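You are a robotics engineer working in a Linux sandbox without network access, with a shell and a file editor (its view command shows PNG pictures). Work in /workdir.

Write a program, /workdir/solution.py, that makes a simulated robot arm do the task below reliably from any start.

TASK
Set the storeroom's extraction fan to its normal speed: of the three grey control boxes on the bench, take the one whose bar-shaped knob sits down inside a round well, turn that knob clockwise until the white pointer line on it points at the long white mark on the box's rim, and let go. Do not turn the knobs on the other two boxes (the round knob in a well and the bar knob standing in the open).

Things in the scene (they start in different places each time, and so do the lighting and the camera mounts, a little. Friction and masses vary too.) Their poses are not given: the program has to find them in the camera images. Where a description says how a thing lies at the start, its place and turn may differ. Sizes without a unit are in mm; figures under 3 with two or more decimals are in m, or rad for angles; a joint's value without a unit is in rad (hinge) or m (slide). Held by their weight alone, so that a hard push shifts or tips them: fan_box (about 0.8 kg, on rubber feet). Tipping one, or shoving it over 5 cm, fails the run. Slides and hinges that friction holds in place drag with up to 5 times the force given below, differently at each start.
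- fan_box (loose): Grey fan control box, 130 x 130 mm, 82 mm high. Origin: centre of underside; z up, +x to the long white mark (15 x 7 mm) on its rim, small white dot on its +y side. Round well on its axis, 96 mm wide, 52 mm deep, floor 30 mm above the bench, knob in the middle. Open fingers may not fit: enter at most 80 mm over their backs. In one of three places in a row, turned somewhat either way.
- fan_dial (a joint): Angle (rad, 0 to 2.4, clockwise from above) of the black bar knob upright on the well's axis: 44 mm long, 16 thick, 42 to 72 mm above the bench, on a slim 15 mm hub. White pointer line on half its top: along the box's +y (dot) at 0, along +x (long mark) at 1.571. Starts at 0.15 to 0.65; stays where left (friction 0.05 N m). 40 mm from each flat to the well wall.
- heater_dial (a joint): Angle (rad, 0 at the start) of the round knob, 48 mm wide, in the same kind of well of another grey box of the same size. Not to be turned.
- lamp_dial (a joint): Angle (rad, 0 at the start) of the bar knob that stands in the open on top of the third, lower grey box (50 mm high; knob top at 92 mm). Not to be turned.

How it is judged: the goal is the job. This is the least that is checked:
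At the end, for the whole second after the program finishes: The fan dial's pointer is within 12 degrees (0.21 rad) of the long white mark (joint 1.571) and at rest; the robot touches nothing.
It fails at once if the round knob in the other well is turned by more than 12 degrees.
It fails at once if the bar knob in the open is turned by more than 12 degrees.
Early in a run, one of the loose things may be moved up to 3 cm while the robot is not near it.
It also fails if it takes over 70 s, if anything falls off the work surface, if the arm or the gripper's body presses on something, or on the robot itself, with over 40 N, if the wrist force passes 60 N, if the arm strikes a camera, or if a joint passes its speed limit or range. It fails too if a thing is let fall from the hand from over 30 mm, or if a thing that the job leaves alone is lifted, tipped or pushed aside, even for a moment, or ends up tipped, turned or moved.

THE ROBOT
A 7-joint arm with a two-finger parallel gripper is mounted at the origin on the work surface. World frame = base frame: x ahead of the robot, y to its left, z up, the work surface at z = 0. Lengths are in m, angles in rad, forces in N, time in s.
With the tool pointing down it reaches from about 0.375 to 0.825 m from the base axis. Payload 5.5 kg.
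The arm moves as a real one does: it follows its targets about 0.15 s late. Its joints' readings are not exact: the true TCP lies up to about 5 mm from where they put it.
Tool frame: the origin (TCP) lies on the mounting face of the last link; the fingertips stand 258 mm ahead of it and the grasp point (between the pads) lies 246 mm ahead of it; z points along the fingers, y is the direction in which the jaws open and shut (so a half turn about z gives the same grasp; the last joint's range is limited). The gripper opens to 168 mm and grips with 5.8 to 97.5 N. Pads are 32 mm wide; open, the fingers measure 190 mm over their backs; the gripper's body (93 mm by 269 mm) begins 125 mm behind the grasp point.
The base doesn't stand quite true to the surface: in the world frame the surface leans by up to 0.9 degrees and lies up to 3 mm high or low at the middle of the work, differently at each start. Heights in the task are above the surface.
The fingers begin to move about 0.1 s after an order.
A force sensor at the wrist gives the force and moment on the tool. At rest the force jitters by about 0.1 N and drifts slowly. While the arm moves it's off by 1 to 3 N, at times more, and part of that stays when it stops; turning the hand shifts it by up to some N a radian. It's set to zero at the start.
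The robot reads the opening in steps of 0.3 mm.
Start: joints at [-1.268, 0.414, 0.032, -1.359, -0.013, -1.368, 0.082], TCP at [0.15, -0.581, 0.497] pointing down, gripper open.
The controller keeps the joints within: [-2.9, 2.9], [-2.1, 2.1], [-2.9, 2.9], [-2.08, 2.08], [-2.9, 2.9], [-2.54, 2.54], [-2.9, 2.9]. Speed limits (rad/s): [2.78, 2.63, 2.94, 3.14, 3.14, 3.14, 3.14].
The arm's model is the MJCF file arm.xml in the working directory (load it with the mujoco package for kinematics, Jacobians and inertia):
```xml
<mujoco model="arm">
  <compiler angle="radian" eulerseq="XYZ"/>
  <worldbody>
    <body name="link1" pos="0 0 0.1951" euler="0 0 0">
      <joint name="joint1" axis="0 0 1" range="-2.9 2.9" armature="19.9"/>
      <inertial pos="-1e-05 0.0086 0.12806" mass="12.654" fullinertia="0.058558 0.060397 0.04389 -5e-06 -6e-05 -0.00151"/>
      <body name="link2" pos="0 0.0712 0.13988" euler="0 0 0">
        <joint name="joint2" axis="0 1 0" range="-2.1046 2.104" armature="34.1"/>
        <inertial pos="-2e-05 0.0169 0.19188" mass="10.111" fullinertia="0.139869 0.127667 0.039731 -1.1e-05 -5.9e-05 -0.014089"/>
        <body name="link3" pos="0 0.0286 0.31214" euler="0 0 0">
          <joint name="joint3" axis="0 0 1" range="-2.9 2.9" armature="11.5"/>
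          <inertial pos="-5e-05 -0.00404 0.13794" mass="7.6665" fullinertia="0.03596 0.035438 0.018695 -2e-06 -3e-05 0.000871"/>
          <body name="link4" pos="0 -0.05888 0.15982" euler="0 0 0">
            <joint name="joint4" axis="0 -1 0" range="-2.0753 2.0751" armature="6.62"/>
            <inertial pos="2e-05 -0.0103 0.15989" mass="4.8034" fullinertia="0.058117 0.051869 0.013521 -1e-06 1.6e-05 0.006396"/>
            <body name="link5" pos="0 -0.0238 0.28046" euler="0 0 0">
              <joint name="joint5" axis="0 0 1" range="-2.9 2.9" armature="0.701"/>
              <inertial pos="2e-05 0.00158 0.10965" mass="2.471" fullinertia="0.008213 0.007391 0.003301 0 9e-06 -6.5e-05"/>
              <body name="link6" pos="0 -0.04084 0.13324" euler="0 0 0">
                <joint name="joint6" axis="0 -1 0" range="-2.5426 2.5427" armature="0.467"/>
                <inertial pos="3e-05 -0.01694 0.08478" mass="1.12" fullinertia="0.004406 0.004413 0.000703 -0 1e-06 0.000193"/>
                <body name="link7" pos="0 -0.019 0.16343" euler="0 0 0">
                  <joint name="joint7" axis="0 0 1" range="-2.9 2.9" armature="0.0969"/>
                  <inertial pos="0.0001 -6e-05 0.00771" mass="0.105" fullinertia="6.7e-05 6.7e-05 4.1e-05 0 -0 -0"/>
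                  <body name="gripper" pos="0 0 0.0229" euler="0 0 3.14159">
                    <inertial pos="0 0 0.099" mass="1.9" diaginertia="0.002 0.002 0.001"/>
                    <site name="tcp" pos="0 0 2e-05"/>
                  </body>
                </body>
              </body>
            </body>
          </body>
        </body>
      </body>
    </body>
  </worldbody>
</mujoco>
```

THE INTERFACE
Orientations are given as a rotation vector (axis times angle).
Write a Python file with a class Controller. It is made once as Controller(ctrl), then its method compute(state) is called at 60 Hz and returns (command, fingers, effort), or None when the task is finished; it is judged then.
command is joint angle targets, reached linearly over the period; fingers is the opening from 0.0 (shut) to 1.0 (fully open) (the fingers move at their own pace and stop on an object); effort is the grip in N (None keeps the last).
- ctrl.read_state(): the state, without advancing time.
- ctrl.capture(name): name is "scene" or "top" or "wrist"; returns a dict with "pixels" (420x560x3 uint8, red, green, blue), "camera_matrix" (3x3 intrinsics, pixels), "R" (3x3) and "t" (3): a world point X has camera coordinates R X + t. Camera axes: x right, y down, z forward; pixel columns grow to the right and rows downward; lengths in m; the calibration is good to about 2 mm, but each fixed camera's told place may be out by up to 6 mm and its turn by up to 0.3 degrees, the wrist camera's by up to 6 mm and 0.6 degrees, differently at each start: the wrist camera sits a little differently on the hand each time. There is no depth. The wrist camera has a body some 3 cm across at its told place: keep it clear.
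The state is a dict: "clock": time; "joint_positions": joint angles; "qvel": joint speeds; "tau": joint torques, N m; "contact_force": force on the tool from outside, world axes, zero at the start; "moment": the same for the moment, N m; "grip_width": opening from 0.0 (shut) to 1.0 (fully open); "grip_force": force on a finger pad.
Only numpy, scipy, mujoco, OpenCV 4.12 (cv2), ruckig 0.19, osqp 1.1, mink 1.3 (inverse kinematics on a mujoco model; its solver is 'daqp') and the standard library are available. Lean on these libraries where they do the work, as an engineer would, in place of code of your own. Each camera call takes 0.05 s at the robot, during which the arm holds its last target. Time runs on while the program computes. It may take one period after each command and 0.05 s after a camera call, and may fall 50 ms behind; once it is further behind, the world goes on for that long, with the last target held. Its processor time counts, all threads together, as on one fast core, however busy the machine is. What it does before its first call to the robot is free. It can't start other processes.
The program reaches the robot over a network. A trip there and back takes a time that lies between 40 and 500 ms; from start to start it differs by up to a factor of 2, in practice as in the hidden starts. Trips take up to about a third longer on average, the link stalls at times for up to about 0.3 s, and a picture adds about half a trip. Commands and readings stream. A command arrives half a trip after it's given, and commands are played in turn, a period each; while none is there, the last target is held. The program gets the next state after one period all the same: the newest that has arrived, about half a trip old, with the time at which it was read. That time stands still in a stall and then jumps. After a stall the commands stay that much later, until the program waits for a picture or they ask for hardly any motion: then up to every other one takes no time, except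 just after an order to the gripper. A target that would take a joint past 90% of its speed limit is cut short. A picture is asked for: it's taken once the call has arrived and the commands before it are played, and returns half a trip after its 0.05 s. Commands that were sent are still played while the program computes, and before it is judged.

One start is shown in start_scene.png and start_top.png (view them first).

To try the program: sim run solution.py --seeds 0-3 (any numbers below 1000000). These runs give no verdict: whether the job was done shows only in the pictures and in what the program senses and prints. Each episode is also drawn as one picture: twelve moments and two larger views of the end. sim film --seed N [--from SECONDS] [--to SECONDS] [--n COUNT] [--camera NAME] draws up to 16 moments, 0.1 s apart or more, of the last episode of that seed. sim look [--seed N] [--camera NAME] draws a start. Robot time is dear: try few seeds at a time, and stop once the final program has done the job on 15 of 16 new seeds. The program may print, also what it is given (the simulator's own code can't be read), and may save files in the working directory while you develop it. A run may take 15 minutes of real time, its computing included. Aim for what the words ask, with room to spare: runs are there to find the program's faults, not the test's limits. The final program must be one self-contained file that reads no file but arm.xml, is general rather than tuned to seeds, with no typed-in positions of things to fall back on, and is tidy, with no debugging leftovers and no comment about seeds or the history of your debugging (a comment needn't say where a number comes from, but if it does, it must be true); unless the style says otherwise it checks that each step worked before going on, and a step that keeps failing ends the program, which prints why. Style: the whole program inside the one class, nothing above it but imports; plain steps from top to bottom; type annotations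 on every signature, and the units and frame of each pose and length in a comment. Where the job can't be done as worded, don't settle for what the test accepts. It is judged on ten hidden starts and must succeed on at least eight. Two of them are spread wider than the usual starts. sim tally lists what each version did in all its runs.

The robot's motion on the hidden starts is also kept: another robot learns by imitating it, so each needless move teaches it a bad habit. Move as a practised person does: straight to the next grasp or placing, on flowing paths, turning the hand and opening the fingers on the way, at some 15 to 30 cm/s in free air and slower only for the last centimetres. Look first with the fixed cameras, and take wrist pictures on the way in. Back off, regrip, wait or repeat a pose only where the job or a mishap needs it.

View /workdir/start_scene.png

View /workdir/start_top.png

```bash
cd /workdir; ls -la; sim --help; sim run --help; sim look --help; sim film --help; nproc; python -V
```

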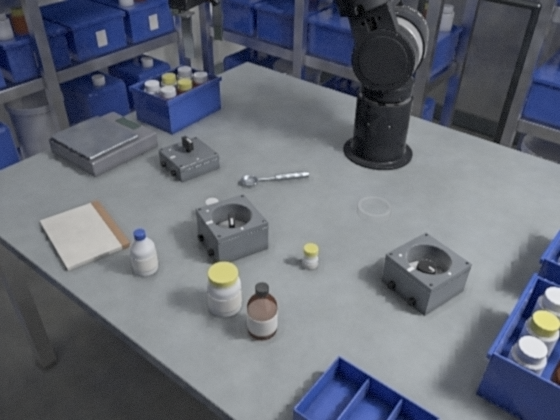

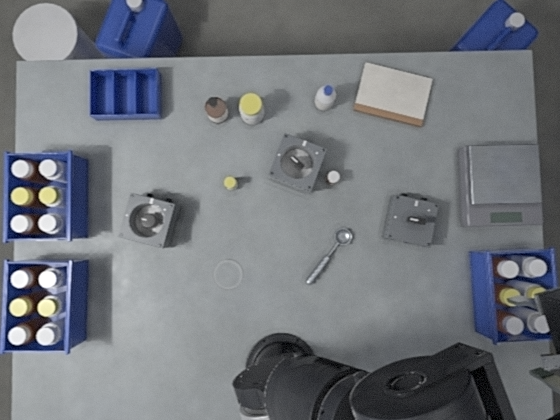

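```text
total 652
drwxr-xr-x  3 agent agent   4096 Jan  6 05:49 .
drwxr-xr-x 23 root  root    4096 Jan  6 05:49 ..
-rw-r--r--  1 agent agent   2420 Jan  1  1970 arm.xml
drwxr-xr-x  2 agent agent   4096 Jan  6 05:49 pics
-rw-r--r--  1 agent agent 316416 Jan  1  1970 start_scene.png
-rw-r--r--  1 agent agent 329149 Jan  1  1970 start_top.png
usage: sim [-h] {run,look,film,tally} ...

positional arguments:
  {run,look,film,tally}

options:
  -h, --help            show this help message and exit
usage: sim run [-h] [--seeds SEEDS] [--film] program

positional arguments:
  program

options:
  -h, --help     show this help message and exit
  --seeds SEEDS
  --film
usage: sim look [-h] [--seed SEED] [--camera CAMERA]

options:
  -h, --help       show this help message and exit
  --seed SEED
  --camera CAMERA
usage: sim film [-h] [--seed SEED] [--from START] [--to STOP] [--n N]
                [--camera CAMERA]

options:
  -h, --help       show this help message and exit
  --seed SEED
  --from START
  --to STOP
  --n N
  --camera CAMERA
4
Python 3.13.15
```

```bash
cd /workdir; ls pics; for s in 0 1 2; do sim look --seed $s; done; sim look --seed 0 --camera wrist; ls pics; sim tally; python -c "import matplotlib, PIL; print('ok')"
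```

```text
picture: /workdir/pics/look_1.png
picture: /workdir/pics/look_2.png
picture: /workdir/pics/look_3.png
picture: /workdir/pics/look_4.png
look_1.png
look_2.png
look_3.png
look_4.png
no runs yet
Traceback (most recent call last):
  File "<string>", line 1, in <module>
    import matplotlib, PIL; print('ok')
    ^^^^^^^^^^^^^^^^^^^^^^
ModuleNotFoundError: No module named 'matplotlib'
```

View /workdir/pics/look_1.png

View /workdir/pics/look_2.png

View /workdir/pics/look_3.png

View /workdir/pics/look_4.png

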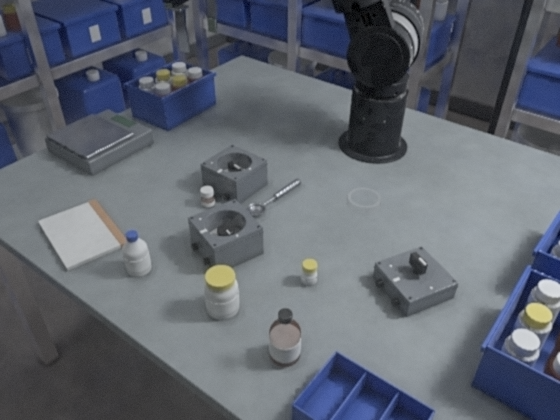

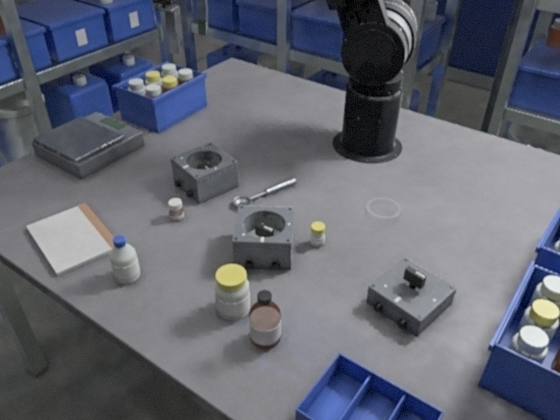

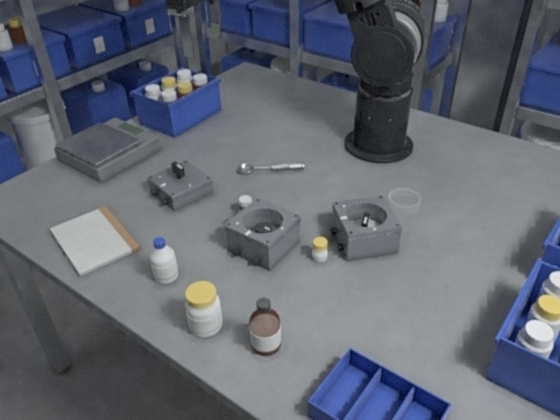

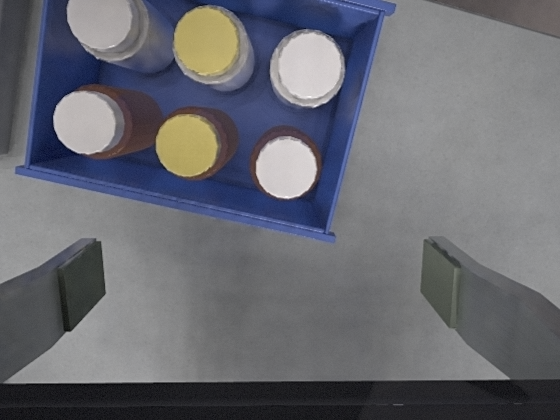

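```bash
cd /workdir; mkdir -p data dev; cat > dev/probe0.py <<'E'
import numpy as np, pickle, time, os
class Controller:
    def __init__(s, ctrl):
        s.c=ctrl
    def compute(s, st):
        d={'state':st}
        for n in ('top','scene','wrist'):
            d[n]=s.c.capture(n); print(n, s.c.read_state()['clock'])
        k=len([f for f in os.listdir('/workdir/data') if f.startswith('p0_')])
        pickle.dump(d,open(f'/workdir/data/p0_{k}.pkl','wb'))
        if k==0:
            print(st)
            for n in ('top','scene','wrist'): print(n,{a:b for a,b in d[n].items() if a!='pixels'}, -d[n]['R'].T@d[n]['t'])
        return None
E
sim run dev/probe0.py --seeds 0-7; ls data pics
```

```text
seed 0: ran (2.88 s)
  peaks (forces smoothed over 0.04 s; joint_speed as a share of its limit): {'wrist_N': 0.06, 'joint_speed': 0.0}
  printed:
    top 0.3667
    scene 0.8917
    wrist 1.4167
seed 1: ran (3.2 s)
  peaks (forces smoothed over 0.04 s; joint_speed as a share of its limit): {'wrist_N': 0.05, 'joint_speed': 0.0}
  printed:
    top 0.4417
    scene 1.075
    wrist 1.7083
seed 2: ran (3.0 s)
  peaks (forces smoothed over 0.04 s; joint_speed as a share of its limit): {'wrist_N': 0.06, 'joint_speed': 0.0}
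  printed:
    top 0.4
    scene 0.9583
    wrist 1.525
    {'clock': 0.0, 'joint_positions': array([-1.26845635,  0.4145723 ,  0.03217189, -1.35974698, -0.01314388,
           -1.36837264,  0.08150616]), 'qvel': array([ 0.00131433,  0.00087687,  0.00135558, -0.00156118,  0.00120488,
            0.00057197,  0.00029209]), 'tau': array([-5.53064981e-01, -6.93634103e+01, -3.70534327e+00,  3.55238815e+01,
           -2.20209264e+00,  7.44514421e-02, -1.33578615e-03]), 'contact_force': array([0., 0., 0.]), 'moment': array([ 0.00066017,  0.00344414, -0.00187581]), 'grip_force': 0.0, 'grip_width': 1.0002385496183206}
    top {'camera_matrix': array([[404.91418263,   0.        , 274.02384385],
           [  0.        , 404.91418263, 208.47817359],
           [  0.        ,   0.        ,   1.        ]]), 'R': array([[ 0.01209047, -0.99980143,  0.0158403 ],
           [-0.99508205, -0.01358792, -0.09811771],
           [ 0.09831346, -0.01457611, -0.99504874]]), 't': array([-0.01022289,  0.50378711,  1.18110409])} [0.38531468 0.01384046 1.22484851]
    scene {'camera_matrix': array([[524.55309111,   0.        , 280.55503243],
           [  0.        , 524.55309111, 210.80378594],
           [  0.        ,   0.        ,   1.        ]]), 'R': array([[-0.60092499,  0.79920792, -0.0124843 ],
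           [ 0.50114785,  0.36455378, -0.7848257 ],
           [-0.62268772, -0.47787785, -0.6195908 ]]), 't': array([ 0.30143858, -0.21411643,  1.65813168])} [1.3209442  0.62952926 0.86308231]
    wrist {'camera_matrix': array([[469.91309754,   0.        , 279.81352862],
           [  0.        , 469.91309754, 212.74309563],
           [  0.        ,   0.        ,   1.        ]]), 'R': array([[-9.68141063e-01, -2.50405435e-01, -1.24605930e-05],
           [-2.44179673e-01,  9.44059407e-01,  2.21648648e-01],
           [-5.54902624e-02,  2.14590200e-01, -9.75126595e-01]]), 't': array([-0.01140356,  0.55543716,  0.61405029])} [ 0.15866002 -0.65899036  0.47566473]
seed 3: ran (2.96 s)
  peaks (forces smoothed over 0.04 s; joint_speed as a share of its limit): {'wrist_N': 0.1, 'joint_speed': 0.0}
  printed:
    top 0.3833
    scene 0.9333
    wrist 1.4917
seed 4: ran (3.58 s)
  peaks (forces smoothed over 0.04 s; joint_speed as a share of its limit): {'wrist_N': 0.09, 'joint_speed': 0.0}
  printed:
    top 0.5333
    scene 1.2917
    wrist 2.0417
seed 5: ran (2.99 s)
  peaks (forces smoothed over 0.04 s; joint_speed as a share of its limit): {'wrist_N': 0.08, 'joint_speed': 0.0}
  printed:
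    top 0.4
    scene 0.9583
    wrist 1.525
seed 6: ran (2.81 s)
  peaks (forces smoothed over 0.04 s; joint_speed as a share of its limit): {'wrist_N': 0.03, 'joint_speed': 0.0}
  printed:
    top 0.35
    scene 0.8583
    wrist 1.35
seed 7: ran (3.06 s)
  peaks (forces smoothed over 0.04 s; joint_speed as a share of its limit): {'wrist_N': 0.08, 'joint_speed': 0.0}
  printed:
    top 0.4
    scene 1.0
    wrist 1.5833
8 run
data:
p0_0.pkl
p0_1.pkl
p0_2.pkl
p0_3.pkl
p0_4.pkl
p0_5.pkl
p0_6.pkl
p0_7.pkl

pics:
look_1.png
look_2.png
look_3.png
look_4.png
```

```bash
cd /workdir; cat > dev/v0.py <<'E'
import pickle, cv2, numpy as np, mujoco
np.set_printoptions(precision=4,suppress=True)
m=mujoco.MjModel.from_xml_path('arm.xml'); dd=mujoco.MjData(m)
T=[];W=[]
for k in range(8):
    d=pickle.load(open(f'data/p0_{k}.pkl','rb'))
    T.append(cv2.resize(d['top']['pixels'][100:290,80:480,::-1],None,fx=2.2,fy=2.2,interpolation=cv2.INTER_CUBIC))
    W.append(d['wrist']['pixels'][...,::-1])
    dd.qpos[:]=d['state']['joint_positions']; mujoco.mj_kinematics(m,dd)
    R=dd.site_xmat[0].reshape(3,3);p=dd.site_xpos[0]
    w=d['wrist']; c=-w['R'].T@w['t']
    print(k,R.T@(c-p), cv2.Rodrigues(R.T@w['R'].T)[0].ravel(), w['camera_matrix'][[0,0,1],[0,2,2]], -d['top']['R'].T@d['top']['t'])
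print(R,p, R.T@w['R'].T)
cv2.imwrite('pics/a.png',np.vstack([np.hstack(T[i:i+2]) for i in range(0,8,2)]))
cv2.imwrite('pics/b.png',np.vstack([np.hstack(W[i:i+3]) for i in range(0,6,3)]))
E
python dev/v0.py
```

View /workdir/pics/a.png

View /workdir/pics/b.png

```text
0 [0.0778 0.0113 0.0203] [-0.1748 -0.1748  1.5636] [469.9131 279.8135 212.7431] [0.3853 0.0138 1.2248]
1 [0.0778 0.0113 0.0203] [-0.1748 -0.1747  1.5635] [469.9131 279.8135 212.7431] [ 0.396  -0.0102  1.1996]
2 [0.0778 0.0113 0.0202] [-0.1748 -0.1747  1.5635] [469.9131 279.8135 212.7431] [0.3924 0.0111 1.2199]
3 [0.0777 0.0113 0.0198] [-0.1743 -0.1742  1.5635] [469.9131 279.8135 212.7431] [0.3844 0.0053 1.2205]
4 [0.0778 0.0113 0.0203] [-0.1748 -0.1748  1.5635] [469.9131 279.8135 212.7431] [ 0.4289 -0.0078  1.2139]
5 [0.0777 0.0113 0.0199] [-0.1742 -0.1742  1.5636] [469.9131 279.8135 212.7431] [0.3894 0.0058 1.2077]
6 [0.0777 0.0113 0.0198] [-0.1743 -0.1743  1.5636] [469.9131 279.8135 212.7431] [0.3906 0.001  1.2237]
7 [0.0777 0.0113 0.0198] [-0.1742 -0.1742  1.5635] [469.9131 279.8135 212.7431] [ 0.3679 -0.0134  1.2019]
[[ 0.2502 -0.9682 -0.0002]
 [-0.9682 -0.2502  0.001 ]
 [-0.001  -0.     -1.    ]] [ 0.1501 -0.5809  0.496 ] [[ 0.0002 -0.9755 -0.2201]
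 [ 1.      0.0002  0.    ]
 [ 0.     -0.2201  0.9755]]
```

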